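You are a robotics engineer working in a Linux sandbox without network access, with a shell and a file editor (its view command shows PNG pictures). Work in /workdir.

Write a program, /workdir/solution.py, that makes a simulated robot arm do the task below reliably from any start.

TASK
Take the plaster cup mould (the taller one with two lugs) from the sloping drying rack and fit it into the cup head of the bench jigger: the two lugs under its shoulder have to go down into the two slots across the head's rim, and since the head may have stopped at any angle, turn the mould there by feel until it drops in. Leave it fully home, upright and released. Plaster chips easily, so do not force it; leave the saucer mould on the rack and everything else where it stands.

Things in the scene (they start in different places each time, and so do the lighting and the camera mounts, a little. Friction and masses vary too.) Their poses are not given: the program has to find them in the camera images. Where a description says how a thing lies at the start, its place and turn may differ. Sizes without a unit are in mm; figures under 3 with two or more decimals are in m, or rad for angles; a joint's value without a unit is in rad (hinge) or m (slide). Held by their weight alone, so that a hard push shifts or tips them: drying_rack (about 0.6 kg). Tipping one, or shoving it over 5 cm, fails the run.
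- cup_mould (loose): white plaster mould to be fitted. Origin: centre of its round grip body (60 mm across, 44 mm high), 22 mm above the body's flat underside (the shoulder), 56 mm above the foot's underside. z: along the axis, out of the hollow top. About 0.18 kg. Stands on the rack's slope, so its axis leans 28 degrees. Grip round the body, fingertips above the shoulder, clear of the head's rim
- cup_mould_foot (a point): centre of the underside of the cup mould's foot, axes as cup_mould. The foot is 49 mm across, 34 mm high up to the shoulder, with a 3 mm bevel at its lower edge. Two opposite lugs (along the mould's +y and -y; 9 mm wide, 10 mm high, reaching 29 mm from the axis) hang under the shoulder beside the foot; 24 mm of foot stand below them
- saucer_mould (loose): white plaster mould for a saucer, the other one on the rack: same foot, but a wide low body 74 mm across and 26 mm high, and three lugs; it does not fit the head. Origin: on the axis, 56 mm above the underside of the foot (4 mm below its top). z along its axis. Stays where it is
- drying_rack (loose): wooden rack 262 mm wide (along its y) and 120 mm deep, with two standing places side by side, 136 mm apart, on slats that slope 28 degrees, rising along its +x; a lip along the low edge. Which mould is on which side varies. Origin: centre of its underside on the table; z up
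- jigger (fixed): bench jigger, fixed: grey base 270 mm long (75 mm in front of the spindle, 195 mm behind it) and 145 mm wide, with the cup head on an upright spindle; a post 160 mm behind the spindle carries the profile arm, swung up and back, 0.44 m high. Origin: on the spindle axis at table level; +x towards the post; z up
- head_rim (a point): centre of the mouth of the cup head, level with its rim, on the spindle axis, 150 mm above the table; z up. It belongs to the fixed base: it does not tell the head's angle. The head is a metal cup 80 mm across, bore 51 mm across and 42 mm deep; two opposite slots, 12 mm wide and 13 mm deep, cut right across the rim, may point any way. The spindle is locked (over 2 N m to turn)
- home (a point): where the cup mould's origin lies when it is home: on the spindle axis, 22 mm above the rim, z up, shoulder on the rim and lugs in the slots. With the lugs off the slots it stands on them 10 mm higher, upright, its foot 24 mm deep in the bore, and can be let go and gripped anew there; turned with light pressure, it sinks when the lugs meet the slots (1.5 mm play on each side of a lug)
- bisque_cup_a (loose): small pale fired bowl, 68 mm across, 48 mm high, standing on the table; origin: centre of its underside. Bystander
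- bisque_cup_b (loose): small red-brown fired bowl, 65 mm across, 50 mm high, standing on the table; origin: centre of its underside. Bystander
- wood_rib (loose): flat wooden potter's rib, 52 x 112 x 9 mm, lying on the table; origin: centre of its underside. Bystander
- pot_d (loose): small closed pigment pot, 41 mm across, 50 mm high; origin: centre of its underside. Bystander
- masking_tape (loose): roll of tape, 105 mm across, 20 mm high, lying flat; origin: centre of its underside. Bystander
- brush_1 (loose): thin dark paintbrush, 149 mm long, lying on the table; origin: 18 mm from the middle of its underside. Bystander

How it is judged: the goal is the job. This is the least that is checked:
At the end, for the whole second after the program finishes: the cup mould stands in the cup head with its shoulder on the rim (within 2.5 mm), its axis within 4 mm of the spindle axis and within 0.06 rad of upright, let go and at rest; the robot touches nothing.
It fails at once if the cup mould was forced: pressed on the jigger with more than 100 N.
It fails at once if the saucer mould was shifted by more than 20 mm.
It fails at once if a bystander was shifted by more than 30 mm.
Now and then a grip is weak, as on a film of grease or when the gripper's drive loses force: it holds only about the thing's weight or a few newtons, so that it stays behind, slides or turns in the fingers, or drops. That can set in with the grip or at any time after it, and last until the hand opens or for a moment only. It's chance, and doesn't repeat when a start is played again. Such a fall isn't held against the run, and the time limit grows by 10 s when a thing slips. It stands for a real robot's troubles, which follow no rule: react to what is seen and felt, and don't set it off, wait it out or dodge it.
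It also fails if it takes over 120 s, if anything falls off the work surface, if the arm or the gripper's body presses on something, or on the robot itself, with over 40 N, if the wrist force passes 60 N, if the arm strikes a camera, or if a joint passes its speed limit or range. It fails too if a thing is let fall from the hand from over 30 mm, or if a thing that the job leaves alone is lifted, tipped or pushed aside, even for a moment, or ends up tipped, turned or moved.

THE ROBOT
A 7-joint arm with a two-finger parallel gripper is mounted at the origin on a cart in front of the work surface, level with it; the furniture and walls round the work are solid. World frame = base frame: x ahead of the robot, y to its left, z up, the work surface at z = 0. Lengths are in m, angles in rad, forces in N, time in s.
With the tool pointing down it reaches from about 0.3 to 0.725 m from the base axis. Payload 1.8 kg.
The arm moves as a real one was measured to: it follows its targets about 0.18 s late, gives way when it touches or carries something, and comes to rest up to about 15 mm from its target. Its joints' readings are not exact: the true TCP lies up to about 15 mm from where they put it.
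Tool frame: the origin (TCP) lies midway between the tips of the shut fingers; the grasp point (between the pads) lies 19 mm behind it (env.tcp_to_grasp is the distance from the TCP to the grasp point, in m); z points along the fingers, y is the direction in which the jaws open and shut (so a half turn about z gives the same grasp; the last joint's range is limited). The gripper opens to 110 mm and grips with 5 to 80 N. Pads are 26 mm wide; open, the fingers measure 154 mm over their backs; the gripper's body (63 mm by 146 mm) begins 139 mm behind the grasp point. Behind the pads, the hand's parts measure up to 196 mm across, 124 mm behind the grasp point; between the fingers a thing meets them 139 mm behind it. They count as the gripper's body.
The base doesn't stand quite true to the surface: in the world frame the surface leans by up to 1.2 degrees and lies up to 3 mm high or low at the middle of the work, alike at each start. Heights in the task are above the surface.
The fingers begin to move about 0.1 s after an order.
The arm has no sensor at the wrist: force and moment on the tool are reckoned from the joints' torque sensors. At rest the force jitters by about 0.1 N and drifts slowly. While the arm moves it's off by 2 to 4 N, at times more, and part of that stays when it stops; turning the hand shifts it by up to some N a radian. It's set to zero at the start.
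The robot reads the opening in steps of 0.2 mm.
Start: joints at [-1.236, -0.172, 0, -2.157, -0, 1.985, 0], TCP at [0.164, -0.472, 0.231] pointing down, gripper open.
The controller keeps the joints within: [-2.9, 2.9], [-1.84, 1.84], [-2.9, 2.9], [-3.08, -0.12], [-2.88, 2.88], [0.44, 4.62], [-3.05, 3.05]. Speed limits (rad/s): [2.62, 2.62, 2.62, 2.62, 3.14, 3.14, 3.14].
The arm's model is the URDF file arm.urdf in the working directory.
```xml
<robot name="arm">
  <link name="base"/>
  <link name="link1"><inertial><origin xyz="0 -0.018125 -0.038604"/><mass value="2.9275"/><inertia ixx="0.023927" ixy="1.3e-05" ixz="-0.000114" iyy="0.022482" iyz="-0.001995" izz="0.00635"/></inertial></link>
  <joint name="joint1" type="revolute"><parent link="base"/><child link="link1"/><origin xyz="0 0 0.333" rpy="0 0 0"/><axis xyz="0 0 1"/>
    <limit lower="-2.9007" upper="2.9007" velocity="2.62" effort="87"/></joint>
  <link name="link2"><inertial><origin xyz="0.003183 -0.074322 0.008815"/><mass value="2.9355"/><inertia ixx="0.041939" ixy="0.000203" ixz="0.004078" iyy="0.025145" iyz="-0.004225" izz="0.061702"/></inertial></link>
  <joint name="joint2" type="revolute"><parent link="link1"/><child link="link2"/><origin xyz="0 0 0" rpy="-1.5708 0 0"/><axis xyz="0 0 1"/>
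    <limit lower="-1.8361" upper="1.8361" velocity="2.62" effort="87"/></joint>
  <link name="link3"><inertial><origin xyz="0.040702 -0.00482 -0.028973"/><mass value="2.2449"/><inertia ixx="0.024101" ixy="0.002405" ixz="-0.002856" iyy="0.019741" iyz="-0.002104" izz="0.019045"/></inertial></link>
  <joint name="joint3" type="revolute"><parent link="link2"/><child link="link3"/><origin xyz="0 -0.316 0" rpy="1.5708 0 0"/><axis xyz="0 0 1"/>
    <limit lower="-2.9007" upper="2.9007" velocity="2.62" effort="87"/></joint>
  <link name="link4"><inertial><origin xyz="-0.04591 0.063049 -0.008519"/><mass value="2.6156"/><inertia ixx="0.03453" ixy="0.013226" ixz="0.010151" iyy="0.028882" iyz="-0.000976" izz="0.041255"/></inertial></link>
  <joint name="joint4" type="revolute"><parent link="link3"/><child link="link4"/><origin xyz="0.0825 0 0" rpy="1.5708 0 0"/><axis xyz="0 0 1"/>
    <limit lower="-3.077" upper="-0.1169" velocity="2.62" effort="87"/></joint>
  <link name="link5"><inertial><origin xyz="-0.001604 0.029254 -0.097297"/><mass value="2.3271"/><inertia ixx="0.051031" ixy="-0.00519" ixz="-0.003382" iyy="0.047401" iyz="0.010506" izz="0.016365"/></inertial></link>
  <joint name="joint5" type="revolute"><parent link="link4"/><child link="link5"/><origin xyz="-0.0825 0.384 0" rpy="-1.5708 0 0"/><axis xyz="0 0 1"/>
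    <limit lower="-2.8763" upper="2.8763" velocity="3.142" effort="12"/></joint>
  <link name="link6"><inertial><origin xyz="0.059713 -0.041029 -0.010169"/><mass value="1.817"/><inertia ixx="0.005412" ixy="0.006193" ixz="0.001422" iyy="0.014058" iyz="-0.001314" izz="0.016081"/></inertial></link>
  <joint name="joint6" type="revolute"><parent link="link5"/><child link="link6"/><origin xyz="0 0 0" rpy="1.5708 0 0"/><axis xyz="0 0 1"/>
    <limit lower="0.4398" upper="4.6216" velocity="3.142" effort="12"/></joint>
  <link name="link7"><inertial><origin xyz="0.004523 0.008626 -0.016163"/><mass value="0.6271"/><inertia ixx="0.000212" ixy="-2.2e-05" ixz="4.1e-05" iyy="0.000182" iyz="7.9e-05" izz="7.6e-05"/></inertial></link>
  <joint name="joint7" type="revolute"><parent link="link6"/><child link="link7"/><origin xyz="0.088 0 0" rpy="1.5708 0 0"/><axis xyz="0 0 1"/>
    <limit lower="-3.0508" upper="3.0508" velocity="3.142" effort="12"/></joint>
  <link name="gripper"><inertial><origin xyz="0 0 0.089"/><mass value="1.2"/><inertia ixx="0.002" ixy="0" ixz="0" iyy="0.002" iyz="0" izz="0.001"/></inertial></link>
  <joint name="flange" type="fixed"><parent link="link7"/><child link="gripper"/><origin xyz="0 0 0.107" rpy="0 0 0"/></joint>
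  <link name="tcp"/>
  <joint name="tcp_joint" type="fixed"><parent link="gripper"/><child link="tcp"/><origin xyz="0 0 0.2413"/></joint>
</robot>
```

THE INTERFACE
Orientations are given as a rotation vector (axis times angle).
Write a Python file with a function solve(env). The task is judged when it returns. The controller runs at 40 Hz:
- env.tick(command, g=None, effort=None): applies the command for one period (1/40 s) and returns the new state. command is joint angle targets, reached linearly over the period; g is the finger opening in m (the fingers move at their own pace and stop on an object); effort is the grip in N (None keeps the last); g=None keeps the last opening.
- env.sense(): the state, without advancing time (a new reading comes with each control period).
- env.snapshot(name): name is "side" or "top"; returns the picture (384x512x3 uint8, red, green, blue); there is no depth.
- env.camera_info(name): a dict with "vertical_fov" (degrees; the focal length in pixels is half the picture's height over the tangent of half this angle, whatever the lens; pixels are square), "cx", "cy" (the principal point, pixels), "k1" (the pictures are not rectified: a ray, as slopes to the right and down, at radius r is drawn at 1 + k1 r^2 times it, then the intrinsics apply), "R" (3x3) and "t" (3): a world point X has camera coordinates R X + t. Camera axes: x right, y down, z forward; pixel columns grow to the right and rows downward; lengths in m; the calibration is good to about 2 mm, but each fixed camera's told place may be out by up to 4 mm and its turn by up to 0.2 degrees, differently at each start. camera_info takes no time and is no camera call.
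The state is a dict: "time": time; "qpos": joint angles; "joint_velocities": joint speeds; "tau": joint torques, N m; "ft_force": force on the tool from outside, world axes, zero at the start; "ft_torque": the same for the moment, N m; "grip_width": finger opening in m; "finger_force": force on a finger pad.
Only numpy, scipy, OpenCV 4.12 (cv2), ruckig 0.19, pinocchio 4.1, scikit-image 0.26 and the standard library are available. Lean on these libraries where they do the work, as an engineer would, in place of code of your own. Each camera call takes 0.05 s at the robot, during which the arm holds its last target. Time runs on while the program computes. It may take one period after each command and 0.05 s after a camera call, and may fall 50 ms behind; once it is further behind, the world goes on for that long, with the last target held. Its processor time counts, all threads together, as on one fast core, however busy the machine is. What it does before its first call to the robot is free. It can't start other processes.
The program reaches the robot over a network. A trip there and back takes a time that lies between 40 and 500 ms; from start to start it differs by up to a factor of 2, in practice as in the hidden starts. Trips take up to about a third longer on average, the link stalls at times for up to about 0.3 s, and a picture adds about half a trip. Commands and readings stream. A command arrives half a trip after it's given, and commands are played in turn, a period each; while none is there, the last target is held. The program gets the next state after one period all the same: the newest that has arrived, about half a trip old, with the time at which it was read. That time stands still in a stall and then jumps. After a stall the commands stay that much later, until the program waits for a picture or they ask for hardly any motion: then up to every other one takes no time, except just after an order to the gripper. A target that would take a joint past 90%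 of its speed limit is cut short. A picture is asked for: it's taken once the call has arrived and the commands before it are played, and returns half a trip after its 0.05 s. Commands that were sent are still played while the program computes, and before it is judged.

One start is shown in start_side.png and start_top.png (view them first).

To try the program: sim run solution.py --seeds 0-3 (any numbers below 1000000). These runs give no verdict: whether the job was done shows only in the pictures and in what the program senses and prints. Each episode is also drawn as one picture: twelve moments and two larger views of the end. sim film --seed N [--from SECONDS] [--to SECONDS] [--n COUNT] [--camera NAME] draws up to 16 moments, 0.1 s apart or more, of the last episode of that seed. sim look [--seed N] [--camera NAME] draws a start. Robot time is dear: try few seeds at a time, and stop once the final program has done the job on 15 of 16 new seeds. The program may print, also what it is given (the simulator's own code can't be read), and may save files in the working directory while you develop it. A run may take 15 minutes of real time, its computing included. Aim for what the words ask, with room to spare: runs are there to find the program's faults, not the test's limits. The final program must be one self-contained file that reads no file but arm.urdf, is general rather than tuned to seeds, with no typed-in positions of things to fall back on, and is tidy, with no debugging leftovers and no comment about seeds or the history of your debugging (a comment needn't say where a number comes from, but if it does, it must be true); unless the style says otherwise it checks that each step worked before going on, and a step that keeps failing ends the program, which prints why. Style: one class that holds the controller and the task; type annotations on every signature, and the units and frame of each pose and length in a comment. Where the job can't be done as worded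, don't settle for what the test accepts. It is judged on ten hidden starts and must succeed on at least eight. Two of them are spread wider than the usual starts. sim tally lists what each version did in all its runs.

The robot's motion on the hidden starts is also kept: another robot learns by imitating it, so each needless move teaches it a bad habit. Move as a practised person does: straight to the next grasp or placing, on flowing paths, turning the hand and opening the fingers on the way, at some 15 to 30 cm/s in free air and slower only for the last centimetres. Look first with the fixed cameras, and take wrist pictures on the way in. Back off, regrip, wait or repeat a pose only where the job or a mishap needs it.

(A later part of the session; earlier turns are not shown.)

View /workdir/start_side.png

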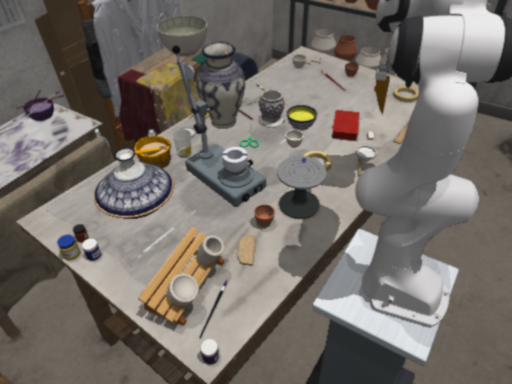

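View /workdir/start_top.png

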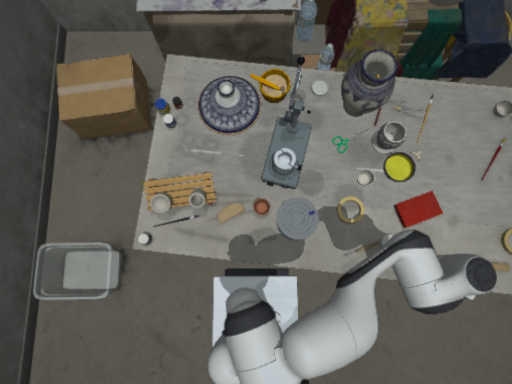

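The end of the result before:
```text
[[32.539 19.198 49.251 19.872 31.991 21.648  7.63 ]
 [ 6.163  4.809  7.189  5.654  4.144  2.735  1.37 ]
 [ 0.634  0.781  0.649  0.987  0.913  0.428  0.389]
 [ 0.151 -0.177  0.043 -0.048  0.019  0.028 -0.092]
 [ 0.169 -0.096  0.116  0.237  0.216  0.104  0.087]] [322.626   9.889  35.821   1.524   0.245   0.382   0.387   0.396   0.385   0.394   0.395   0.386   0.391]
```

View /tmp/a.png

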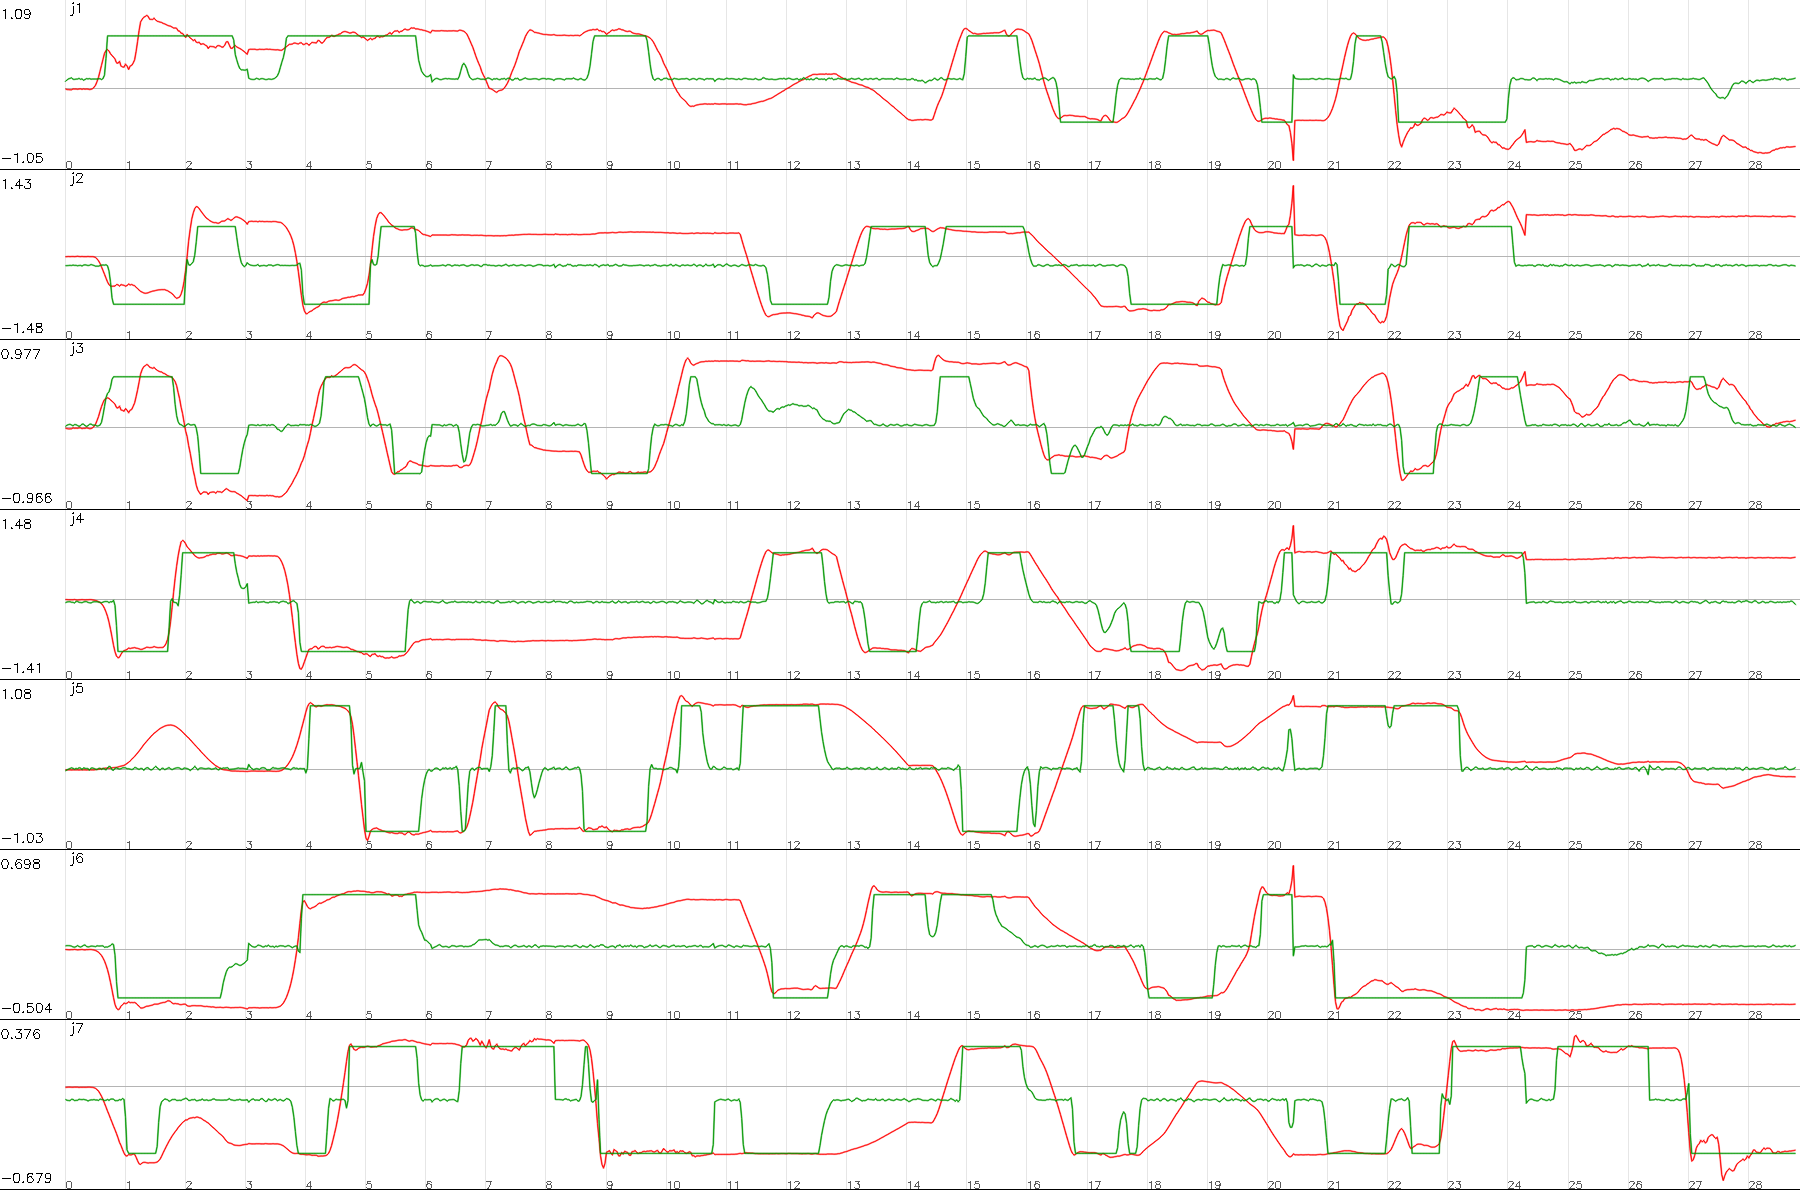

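```bash
cd /workdir; python - <<'E'
import sys;sys.path.insert(0,'dev')
from common import *
from rob import fk
d=pickle.load(open('data/e1_5.pkl','rb'));c={n:Cam(d['info'][n]) for n in d['info']}
n='side';T=[];U=[]
for p in d['pics']:
    if p['tag'] not in('head2','pre2','head3'):continue
    a,R=fk(p['st']['qpos']);u=c[n].proj(a-R[:,2]*.06);t=crop(p[n],u,40,8)
    w=p['st']['grip_width']/2
    f=p[n].astype(np.float32)+3;m=np.clip((.6-f[...,2]/f[...,0])/.5,0,1)
    U.append(crop(np.uint8(np.dstack([m]*3)*255),u,40,8))
    for s in (-1,1):
        for z in np.arange(0,.16,.02):
          for X in ([0,s*w,-z],[0,s*(w+.022),-z]):
            cv2.circle(t,tuple(np.round((c[n].proj(a+R@X)-u)*8+320).astype(int).tolist()),2,(0,255,0),-1)
    T.append(t)
cv2.imwrite(f'/tmp/a.png',np.vstack([np.hstack(T),np.hstack(U)])[...,::-1])
E
```

View /tmp/a.png

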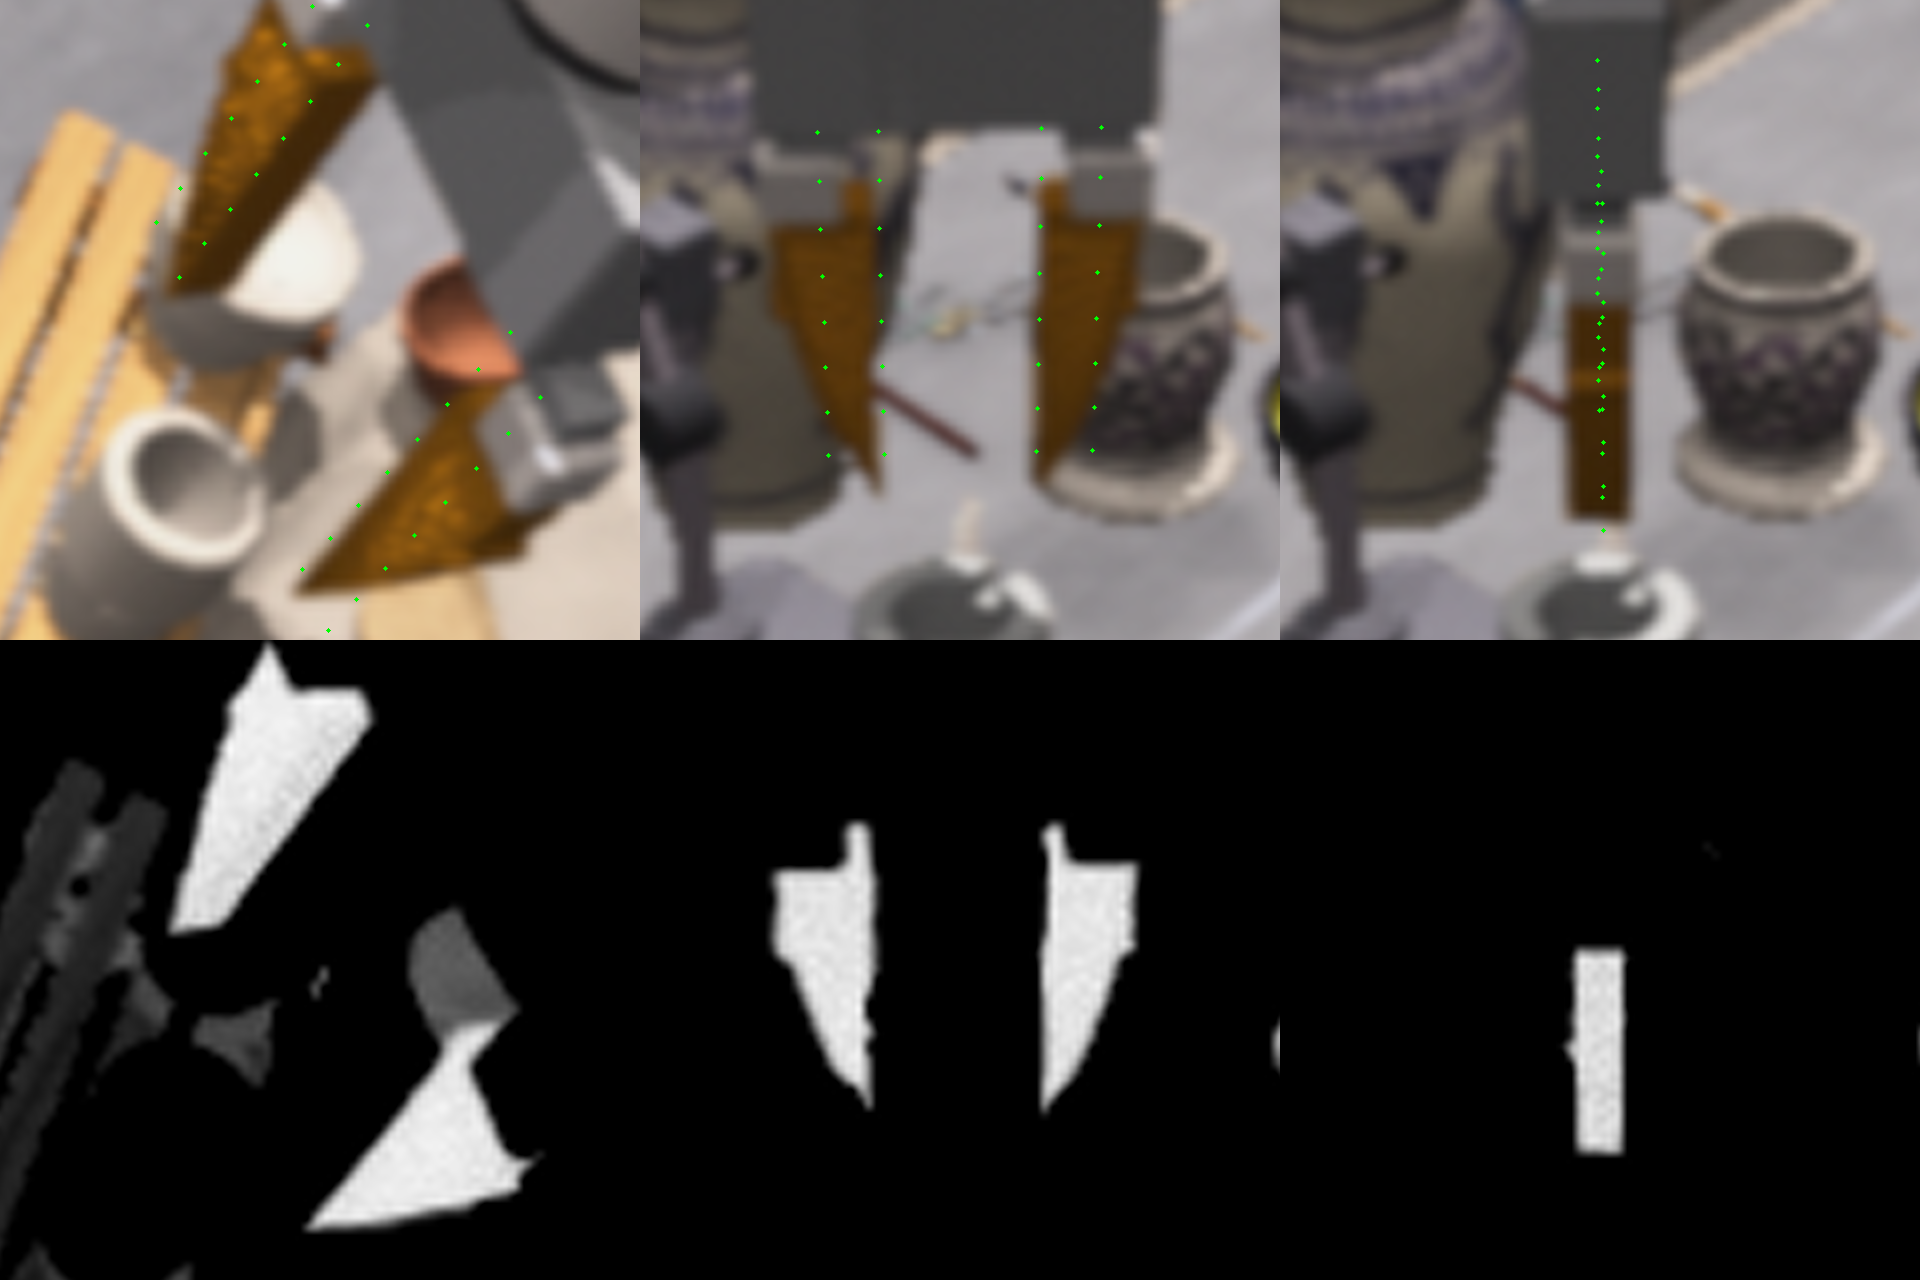

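```bash
cd /workdir; cat > dev/hand.py <<'E'
from vis import *
from rob import fk
def finger_contour(cam,a,R,w,sh=(0.001,0.031,0.0125),L=.085,top=.075):
    t0,t1,hw=sh;UV=[];N=[]
    for s in (-1,1):
        V=np.array([[x,s*(w/2+y),z] for x in(-hw,hw) for y,z in((0,0),(t0,0),(t1,-L),(0,-L))])
        uv=cam.proj(V@R.T+a);h=cv2.convexHull(np.float32(uv),returnPoints=False).ravel()
        for i,j in zip(h,np.roll(h,-1)):
            if V[i,2]<0 and V[j,2]<0:continue
            d=uv[j]-uv[i];l=np.linalg.norm(d);k=int(l)
            if k<2:continue
            u=(np.arange(k)+.5)/k;u=u[V[i,2]+u*(V[j,2]-V[i,2])>-top]
            UV.append(uv[i]+u[:,None]*d);N.append(np.tile([d[1]/l,-d[0]/l],(len(u),1)))
    return np.vstack(UV),np.vstack(N)
def fit_fingers(cam,im,a,R,w,**k):
    f=im.astype(np.float32);m=np.clip((.4-(f[...,2]+3)/(f[...,0]+3))/.2,0,1);B=f[...,2].copy()
    uv,n=finger_contour(cam,a,R,w,**k)
    x,s=search(lambda g:(sample(m,uv+g[:,None]-1.5*n)-sample(m,uv+g[:,None]+.8*n)).mean(-1),[0,0],[10,10],21,2)
    wt=sample(m,(uv+x-1.8*n)[None])[0]
    x,s2=search(lambda g:(wt*np.arcsinh(-step(B,uv+g[:,None],n)/15)).mean(-1),x,[1.5,1.5],7,6)
    return x,s,s2,uv+x
def fit_cap(cam,im,a,R,r=.041,z=-.43):
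    P,T=circle(r,z);uv,n=contour(cam,P@R.T+a,T@R.T);G=im.astype(np.float32).mean(-1);n=n*np.sign(((uv-uv.mean(0))*n).sum())
    x,s=search(lambda g:np.arcsinh(-step(G,uv+g[:,None],n)/15).mean(-1),[0,0],[12,12],25,8)
    return x,s,uv+x
if __name__=='__main__':
    np.set_printoptions(precision=2,suppress=True,linewidth=200)
    d=pickle.load(open('data/e1_5.pkl','rb'));c={n:Cam(d['info'][n]) for n in d['info']}
    P=[(p,*fk(p['st']['qpos']),p['st']['grip_width']) for p in d['pics']]
    r=optimize.minimize(lambda x:-sum(fit_fingers(c['side'],p['side'],a,R,w+x[3]/1e3,sh=x[:3]/1e3)[2] for p,a,R,w in P[1:]),[1.5,31,12.5,1],method='Nelder-Mead',options=dict(initial_simplex=np.array([1.5,31,12.5,1])+np.vstack([np.zeros(4),np.eye(4)]),xatol=.1,fatol=.01));print(r.x)
    sh=r.x[:3]/1e3;T=[];U=[]
    for p,a,R,w in P:
        x,s,s2,uv=fit_fingers(c['side'],p['side'],a,R,w,sh=sh);y,t,t2,uv2=fit_fingers(c['top'],p['top'],a,R,w,sh=sh,top=.085)
        cap=[fit_cap(c['top'],p['top'],a,R,r=r) for r in np.arange(.022,.044,.001)];k=np.argmax([o[1] for o in cap])
        print(p['tag'],x,'%.2f %.2f'%(s,s2),'top',y,'%.2f'%t,'cap',22+k,cap[k][0],'%.2f'%cap[k][1])
        for n,v,Q in(('side',uv,T),('top',np.vstack([uv2,cap[k][2]]),U)):
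            u=v.mean(0);t=crop(p[n],u,45,4)
            for z in (v-u)*4+180:cv2.circle(t,tuple(np.round(z).astype(int).tolist()),1,(0,255,0),-1)
            Q.append(t)
    cv2.imwrite('/tmp/a.png',np.vstack([np.hstack(T[:5]),np.hstack(U[:5]),np.hstack(T[4:]),np.hstack(U[4:])])[...,::-1])
E
python dev/hand.py
```

View /tmp/a.png

```text
[-2.63 38.72 11.11  5.75]
start [-2.77  0.88] 0.39 0.99 top [-14.08 -14.08] 0.00 cap 31 [-5.33 -0.99] 1.56
mid [-0.15  2.96] 0.70 1.49 top [-14.08 -14.08] 0.00 cap 32 [-2.52  1.71] 1.77
pre0 [2.38 1.76] 0.69 1.60 top [0.74 1.62] 0.67 cap 34 [-0.22 -1.35] 1.50
pre1 [1.8 3.1] 0.68 1.42 top [0.75 1.7 ] 0.37 cap 34 [-0.18 -1.33] 1.51
pre2 [1.3  3.44] 0.58 1.48 top [0.24 1.96] 0.22 cap 34 [-0.24 -1.46] 1.49
pre3 [1.07 3.45] 0.56 1.48 top [0.2 2. ] 0.22 cap 34 [-0.11 -1.42] 1.48
head [-0.5   2.72] 0.75 1.58 top [-14.08 -14.08] 0.00 cap 31 [-2.41  2.91] 1.49
head2 [-0.47  4.7 ] 0.46 0.79 top [-14.08 -14.08] 0.00 cap 31 [-2.39  3.02] 1.53
head3 [-0.33  3.  ] 0.63 1.52 top [-2.12  2.48] 0.10 cap 31 [-2.33  2.98] 1.46
```

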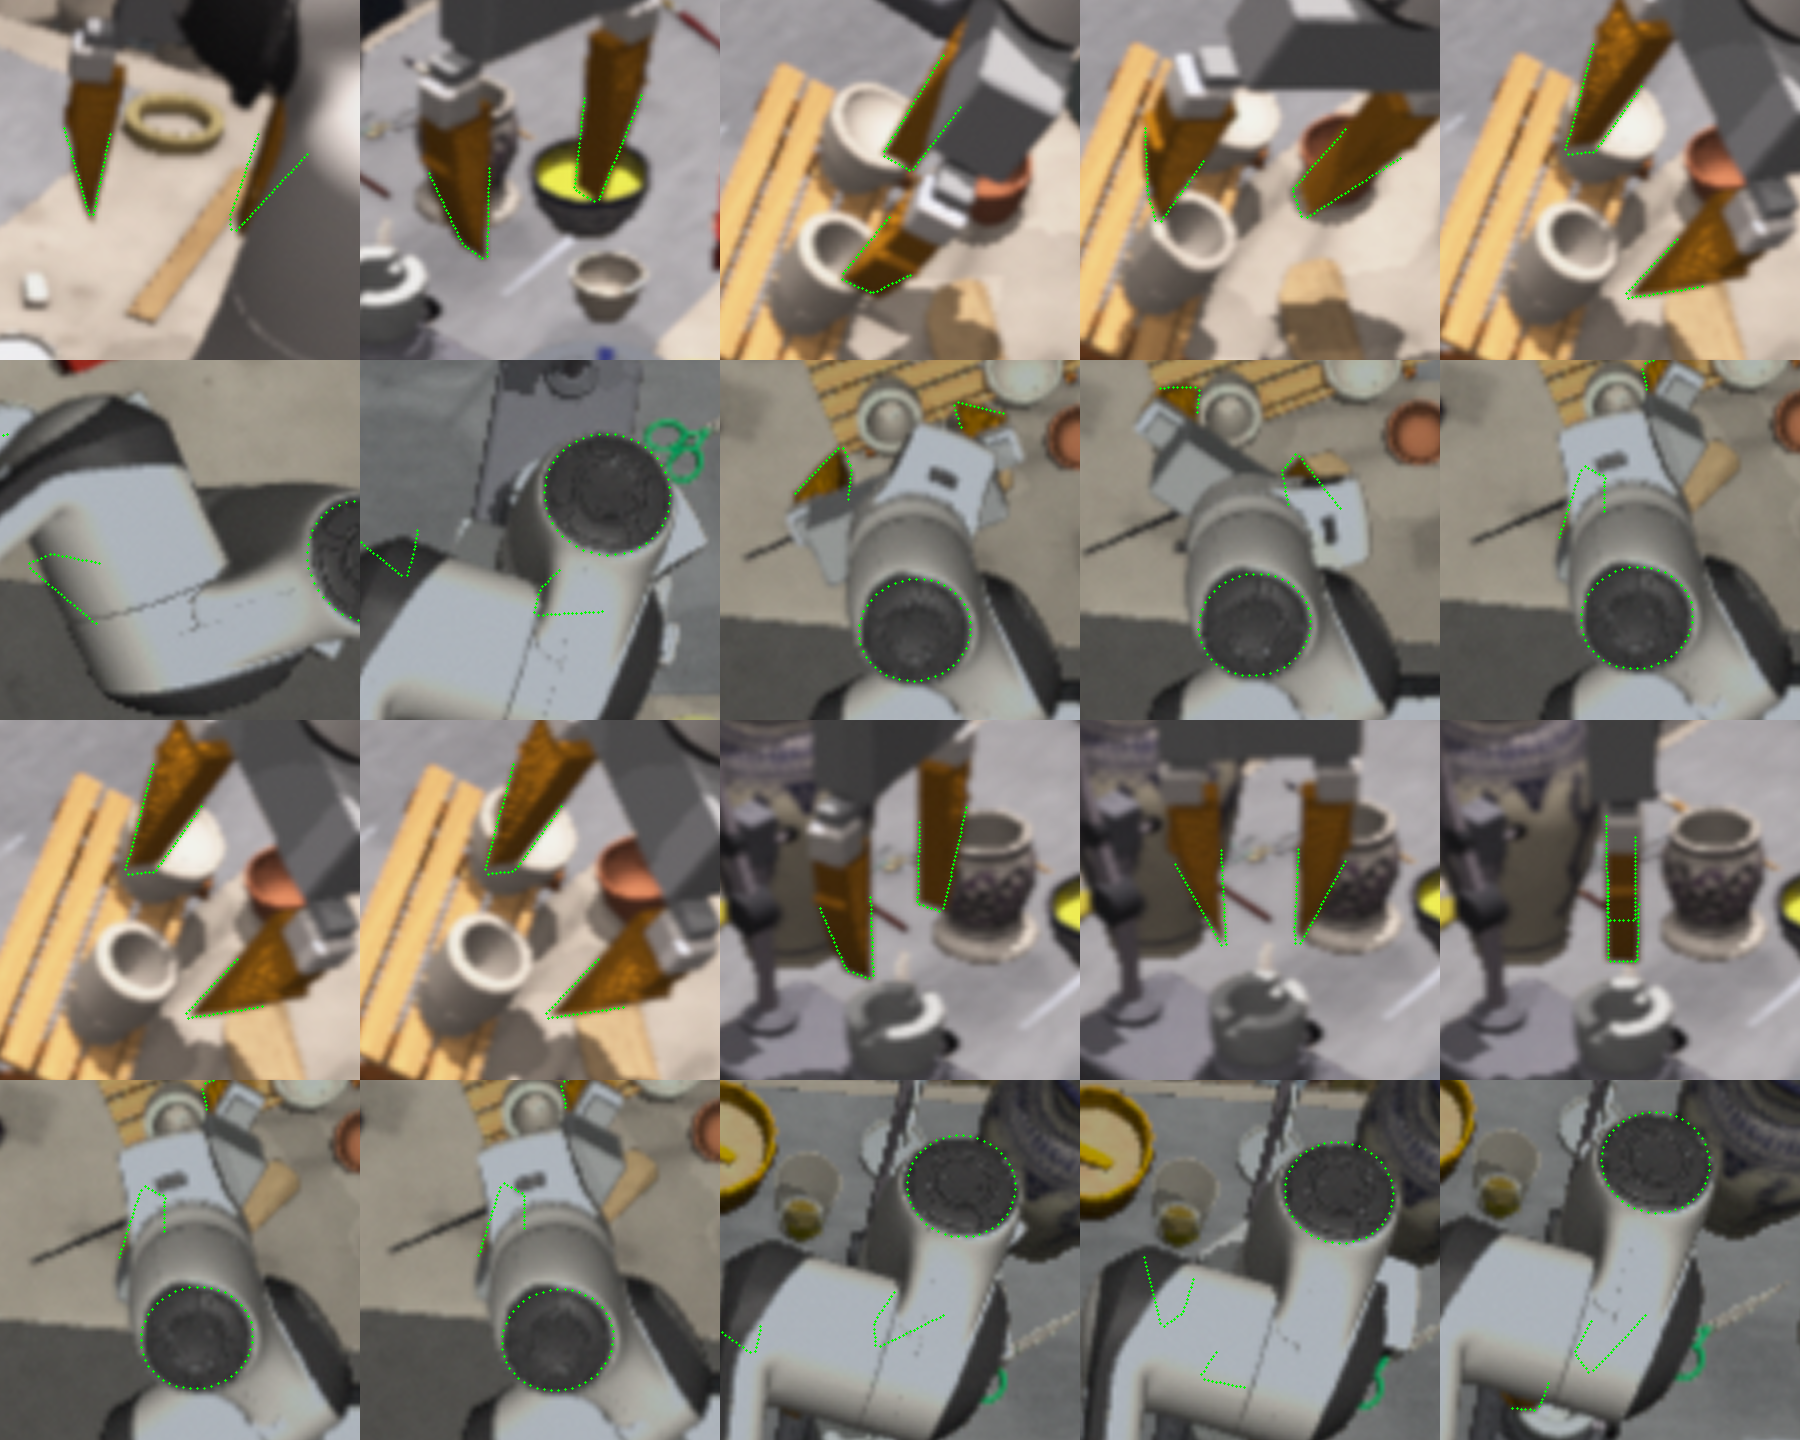

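```bash
cd /workdir; sed -e 's/^sg=.*/sg=np.r_[[.001]*7,[2]*7,[5]*7,[2]*7,[.3]*7,500,10,30,3,.0001,[.2]*len(segs)]/' dev/ident.py > /tmp/id2.py; python /tmp/id2.py; python - <<'E'
import sys;sys.path.insert(0,'dev')
from rob import *
np.set_printoptions(precision=2,suppress=True,linewidth=200)
def ik6(p,R,q):
    q=q.copy();I=[0,1,3,4,5,6]
    for _ in range(60):
        a,B=fk(q);e=np.r_[p-a,pin.log3(R@B.T)];J=jac(q)[:,I];dq=np.linalg.solve(J.T@J+1e-5*np.eye(6),J.T@e);q[I]+=dq/max(1,abs(dq).max()/.2)
    return q,np.linalg.norm(e),np.linalg.svd(J)[1][-1]
for c,yaw in [((.423,.064),-8),((.40,.06),9),((.38,.06),9),((.41,.19),19),((.46,.03),32)]:
  Rm=rz(np.radians(yaw))@ry(-np.radians(28))
  for h in (-.034,.025):
    print(c,yaw,h)
    for sg in (1,-1):
      q=np.array([.2,-.6,0,-2.8,0,2.7,0])
      for q3 in np.arange(0,.9,.2)*sg:
        q[2]=q3;q,e,s=ik6(np.r_[c,.113]+Rm[:,2]*h,Rm@DOWN,q);print('   ',q,'%.4f %.3f'%(e,s))
E
```

```text
[[40.    30.    50.    25.    35.    25.    10.   ]
 [ 7.05   6.902  7.978  6.654  4.193  2.907  1.697]
 [ 0.741  1.068  0.647  1.162  0.996  0.495  0.476]
 [ 0.162 -0.264  0.073 -0.074  0.021  0.028 -0.112]
 [ 0.152  0.078 -0.013  0.264  0.187  0.082  0.081]] [360.634  10.926  36.666   1.622   0.241   0.392   0.397   0.402   0.392   0.405   0.405   0.392   0.397]
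(0.423, 0.064) -8 -0.034
    [ 0.05 -0.37  0.   -2.97 -0.94  3.03  1.11] 0.0000 0.045
    [-0.1  -0.39  0.2  -3.   -0.68  3.08  0.92] 0.0000 0.035
    [-0.19 -0.42  0.4  -3.04 -0.27  3.11  0.63] 0.0000 0.034
    [-0.24 -0.43  0.6  -3.04  0.22  3.11  0.29] 0.0000 0.043
    [-0.33 -0.44  0.8  -3.01  0.64  3.09 -0.  ] 0.0000 0.056
    [ 0.05 -0.37 -0.   -2.97 -0.94  3.03  1.11] 0.0000 0.045
    [ 0.23 -0.37 -0.2  -2.94 -1.1   2.98  1.22] 0.0000 0.057
    [ 0.42 -0.38 -0.4  -2.93 -1.22  2.91  1.3 ] 0.0000 0.071
    [ 0.61 -0.42 -0.6  -2.91 -1.31  2.84  1.36] 0.0000 0.084
    [ 0.81 -0.49 -0.8  -2.9  -1.4   2.73  1.4 ] 0.0000 0.090
(0.423, 0.064) -8 0.025
    [ 0.2  -0.7   0.   -3.06 -0.47  2.79  0.75] 0.0000 0.095
    [ 0.08 -0.71  0.2  -3.08 -0.17  2.82  0.55] 0.0000 0.093
    [-0.03 -0.73  0.4  -3.08  0.15  2.83  0.34] 0.0000 0.096
    [-0.14 -0.77  0.6  -3.06  0.47  2.79  0.13] 0.0000 0.099
    [-0.27 -0.83  0.8  -3.03  0.78  2.72 -0.07] 0.0000 0.096
    [ 0.2  -0.7  -0.   -3.06 -0.47  2.79  0.75] 0.0000 0.095
    [ 0.34 -0.7  -0.2  -3.04 -0.73  2.73  0.92] 0.0000 0.103
    [ 0.51 -0.72 -0.4  -3.01 -0.93  2.65  1.05] 0.0000 0.110
    [ 0.71 -0.78 -0.6  -2.99 -1.1   2.52  1.17] 0.0000 0.107
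    [ 0.92 -0.91 -0.8  -2.97 -1.26  2.34  1.26] 0.0000 0.090
(0.4, 0.06) 9 -0.034
    [ 0.16 -0.48  0.   -3.14  0.04  3.15 -0.04] 0.0000 0.046
    [ 0.14 -0.46  0.2  -3.11  0.59  3.13 -0.41] 0.0000 0.038
    [ 0.03 -0.46  0.4  -3.06  0.96  3.09 -0.68] 0.0000 0.041
    [-0.13 -0.48  0.6  -3.03  1.19  3.02 -0.84] 0.0000 0.052
    [-0.31 -0.54  0.8  -3.    1.34  2.92 -0.94] 0.0000 0.064
    [ 0.16 -0.48 -0.   -3.14  0.04  3.15 -0.04] 0.0000 0.046
    [ 0.17 -0.47 -0.2  -3.11 -0.52  3.14  0.34] 0.0000 0.040
    [ 0.27 -0.46 -0.4  -3.07 -0.92  3.1   0.62] 0.0000 0.041
    [ 0.42 -0.48 -0.6  -3.03 -1.17  3.03  0.8 ] 0.0000 0.051
    [ 0.6  -0.54 -0.8  -3.   -1.33  2.93  0.9 ] 0.0000 0.063
(0.4, 0.06) 9 0.025
    [ 0.15 -0.86  0.   -3.18  0.01  2.8  -0.02] 0.0000 0.105
    [ 0.06 -0.87  0.2  -3.17  0.34  2.79 -0.22] 0.0000 0.099
    [-0.05 -0.88  0.4  -3.15  0.65  2.74 -0.41] 0.0000 0.096
    [-0.19 -0.93  0.6  -3.12  0.91  2.64 -0.58] 0.0000 0.092
    [-0.37 -1.03  0.8  -3.09  1.14  2.48 -0.72] 0.0000 0.082
    [ 0.15 -0.86 -0.   -3.18  0.01  2.8  -0.02] 0.0000 0.105
    [ 0.23 -0.87 -0.2  -3.17 -0.32  2.79  0.18] 0.0000 0.100
    [ 0.34 -0.88 -0.4  -3.15 -0.63  2.74  0.37] 0.0000 0.097
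    [ 0.48 -0.92 -0.6  -3.12 -0.9   2.65  0.54] 0.0000 0.093
    [ 0.65 -1.03 -0.8  -3.09 -1.13  2.49  0.69] 0.0000 0.082
(0.38, 0.06) 9 -0.034
    [ 0.16 -0.57  0.   -3.2   0.    3.12 -0.  ] 0.0000 0.055
    [ 0.15 -0.56  0.2  -3.18  0.52  3.11 -0.33] 0.0000 0.045
    [ 0.06 -0.55  0.4  -3.13  0.92  3.06 -0.6 ] 0.0000 0.043
    [-0.09 -0.57  0.6  -3.09  1.18  2.98 -0.78] 0.0000 0.051
    [-0.26 -0.64  0.8  -3.07  1.34  2.87 -0.89] 0.0000 0.061
    [ 0.16 -0.57 -0.   -3.2   0.    3.12 -0.  ] 0.0000 0.055
    [ 0.17 -0.56 -0.2  -3.18 -0.52  3.11  0.33] 0.0000 0.045
    [ 0.25 -0.55 -0.4  -3.13 -0.92  3.06  0.6 ] 0.0000 0.043
    [ 0.4  -0.57 -0.6  -3.09 -1.17  2.98  0.78] 0.0000 0.051
    [ 0.57 -0.64 -0.8  -3.07 -1.34  2.87  0.89] 0.0000 0.061
(0.38, 0.06) 9 0.025
    [ 0.16 -1.    0.   -3.24  0.    2.72 -0.  ] 0.0000 0.092
    [ 0.08 -1.    0.2  -3.23  0.32  2.71 -0.19] 0.0000 0.090
    [-0.02 -1.02  0.4  -3.21  0.62  2.66 -0.36] 0.0000 0.087
    [-0.15 -1.06  0.6  -3.18  0.89  2.56 -0.53] 0.0000 0.083
    [-0.32 -1.17  0.8  -3.15  1.13  2.39 -0.67] 0.0000 0.075
    [ 0.16 -1.   -0.   -3.24  0.    2.72 -0.  ] 0.0000 0.092
    [ 0.23 -1.   -0.2  -3.23 -0.32  2.71  0.18] 0.0000 0.090
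    [ 0.33 -1.02 -0.4  -3.21 -0.62  2.66  0.36] 0.0000 0.087
    [ 0.46 -1.06 -0.6  -3.18 -0.89  2.56  0.53] 0.0000 0.083
    [ 0.63 -1.17 -0.8  -3.15 -1.12  2.39  0.67] 0.0000 0.075
(0.41, 0.19) 19 -0.034
    [ 0.32 -0.29  0.   -2.96 -0.62  3.15  0.6 ] 0.0000 0.029
    [ 0.25 -0.31  0.2  -2.99 -0.12  3.17  0.24] 0.0000 0.030
    [ 0.19 -0.31  0.4  -2.97  0.41  3.17 -0.14] 0.0000 0.039
    [ 0.08 -0.31  0.6  -2.93  0.79  3.14 -0.42] 0.0000 0.048
    [-0.08 -0.33  0.8  -2.9   1.04  3.09 -0.61] 0.0000 0.059
    [ 0.32 -0.29 -0.   -2.96 -0.62  3.15  0.6 ] 0.0000 0.029
    [ 0.46 -0.28 -0.2  -2.92 -0.91  3.12  0.82] 0.0000 0.037
    [ 0.63 -0.29 -0.4  -2.89 -1.08  3.08  0.96] 0.0000 0.048
    [ 0.82 -0.31 -0.6  -2.87 -1.21  3.02  1.05] 0.0000 0.061
    [ 1.01 -0.36 -0.8  -2.85 -1.32  2.95  1.12] 0.0000 0.074
(0.41, 0.19) 19 0.025
    [ 0.43 -0.61  0.   -3.04 -0.21  2.91  0.3 ] 0.0000 0.095
    [ 0.33 -0.61  0.2  -3.04  0.12  2.91  0.08] 0.0000 0.098
    [ 0.21 -0.63  0.4  -3.02  0.44  2.89 -0.14] 0.0000 0.103
    [ 0.07 -0.66  0.6  -3.    0.73  2.83 -0.34] 0.0000 0.112
    [-0.09 -0.74  0.8  -2.96  0.99  2.73 -0.51] 0.0000 0.101
    [ 0.43 -0.61 -0.   -3.04 -0.21  2.91  0.3 ] 0.0000 0.095
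    [ 0.56 -0.61 -0.2  -3.02 -0.52  2.88  0.5 ] 0.0000 0.098
    [ 0.71 -0.62 -0.4  -2.99 -0.77  2.82  0.68] 0.0000 0.106
    [ 0.88 -0.67 -0.6  -2.96 -0.99  2.73  0.82] 0.0000 0.112
    [ 1.08 -0.77 -0.8  -2.94 -1.17  2.59  0.94] 0.0000 0.098
(0.46, 0.03) 32 -0.034
    [ 0.07 -0.26  0.   -2.82  1.    2.88 -1.43] 0.0000 0.080
    [-0.12 -0.26  0.2  -2.8   1.08  2.84 -1.48] 0.0000 0.094
    [-0.32 -0.27  0.4  -2.79  1.15  2.79 -1.52] 0.0000 0.107
    [-0.52 -0.3   0.6  -2.78  1.22  2.74 -1.56] 0.0000 0.118
    [-0.72 -0.35  0.8  -2.77  1.29  2.66 -1.6 ] 0.0000 0.116
    [ 0.07 -0.26 -0.   -2.82  1.    2.88 -1.43] 0.0000 0.080
    [ 0.26 -0.27 -0.2  -2.83  0.91  2.92 -1.36] 0.0000 0.066
    [ 0.44 -0.29 -0.4  -2.85  0.77  2.96 -1.26] 0.0000 0.052
    [ 0.6  -0.32 -0.6  -2.87  0.56  3.   -1.11] 0.0000 0.041
    [ 0.73 -0.37 -0.8  -2.89  0.23  3.03 -0.87] 0.0000 0.036
(0.46, 0.03) 32 0.025
    [-0.04 -0.5   0.   -2.89  0.68  2.71 -1.18] 0.0000 0.116
    [-0.23 -0.51  0.2  -2.87  0.84  2.65 -1.29] 0.0000 0.133
    [-0.42 -0.53  0.4  -2.85  0.97  2.57 -1.37] 0.0000 0.142
    [-0.63 -0.58  0.6  -2.84  1.09  2.47 -1.45] 0.0000 0.132
    [-0.85 -0.69  0.8  -2.82  1.22  2.33 -1.53] 0.0000 0.107
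    [-0.04 -0.5  -0.   -2.89  0.68  2.71 -1.18] 0.0000 0.116
    [ 0.13 -0.52 -0.2  -2.91  0.5   2.76 -1.05] 0.0000 0.101
    [ 0.29 -0.55 -0.4  -2.92  0.26  2.79 -0.89] 0.0000 0.089
    [ 0.43 -0.59 -0.6  -2.93 -0.02  2.81 -0.69] 0.0000 0.083
    [ 0.56 -0.65 -0.8  -2.92 -0.34  2.79 -0.47] 0.0000 0.082
```

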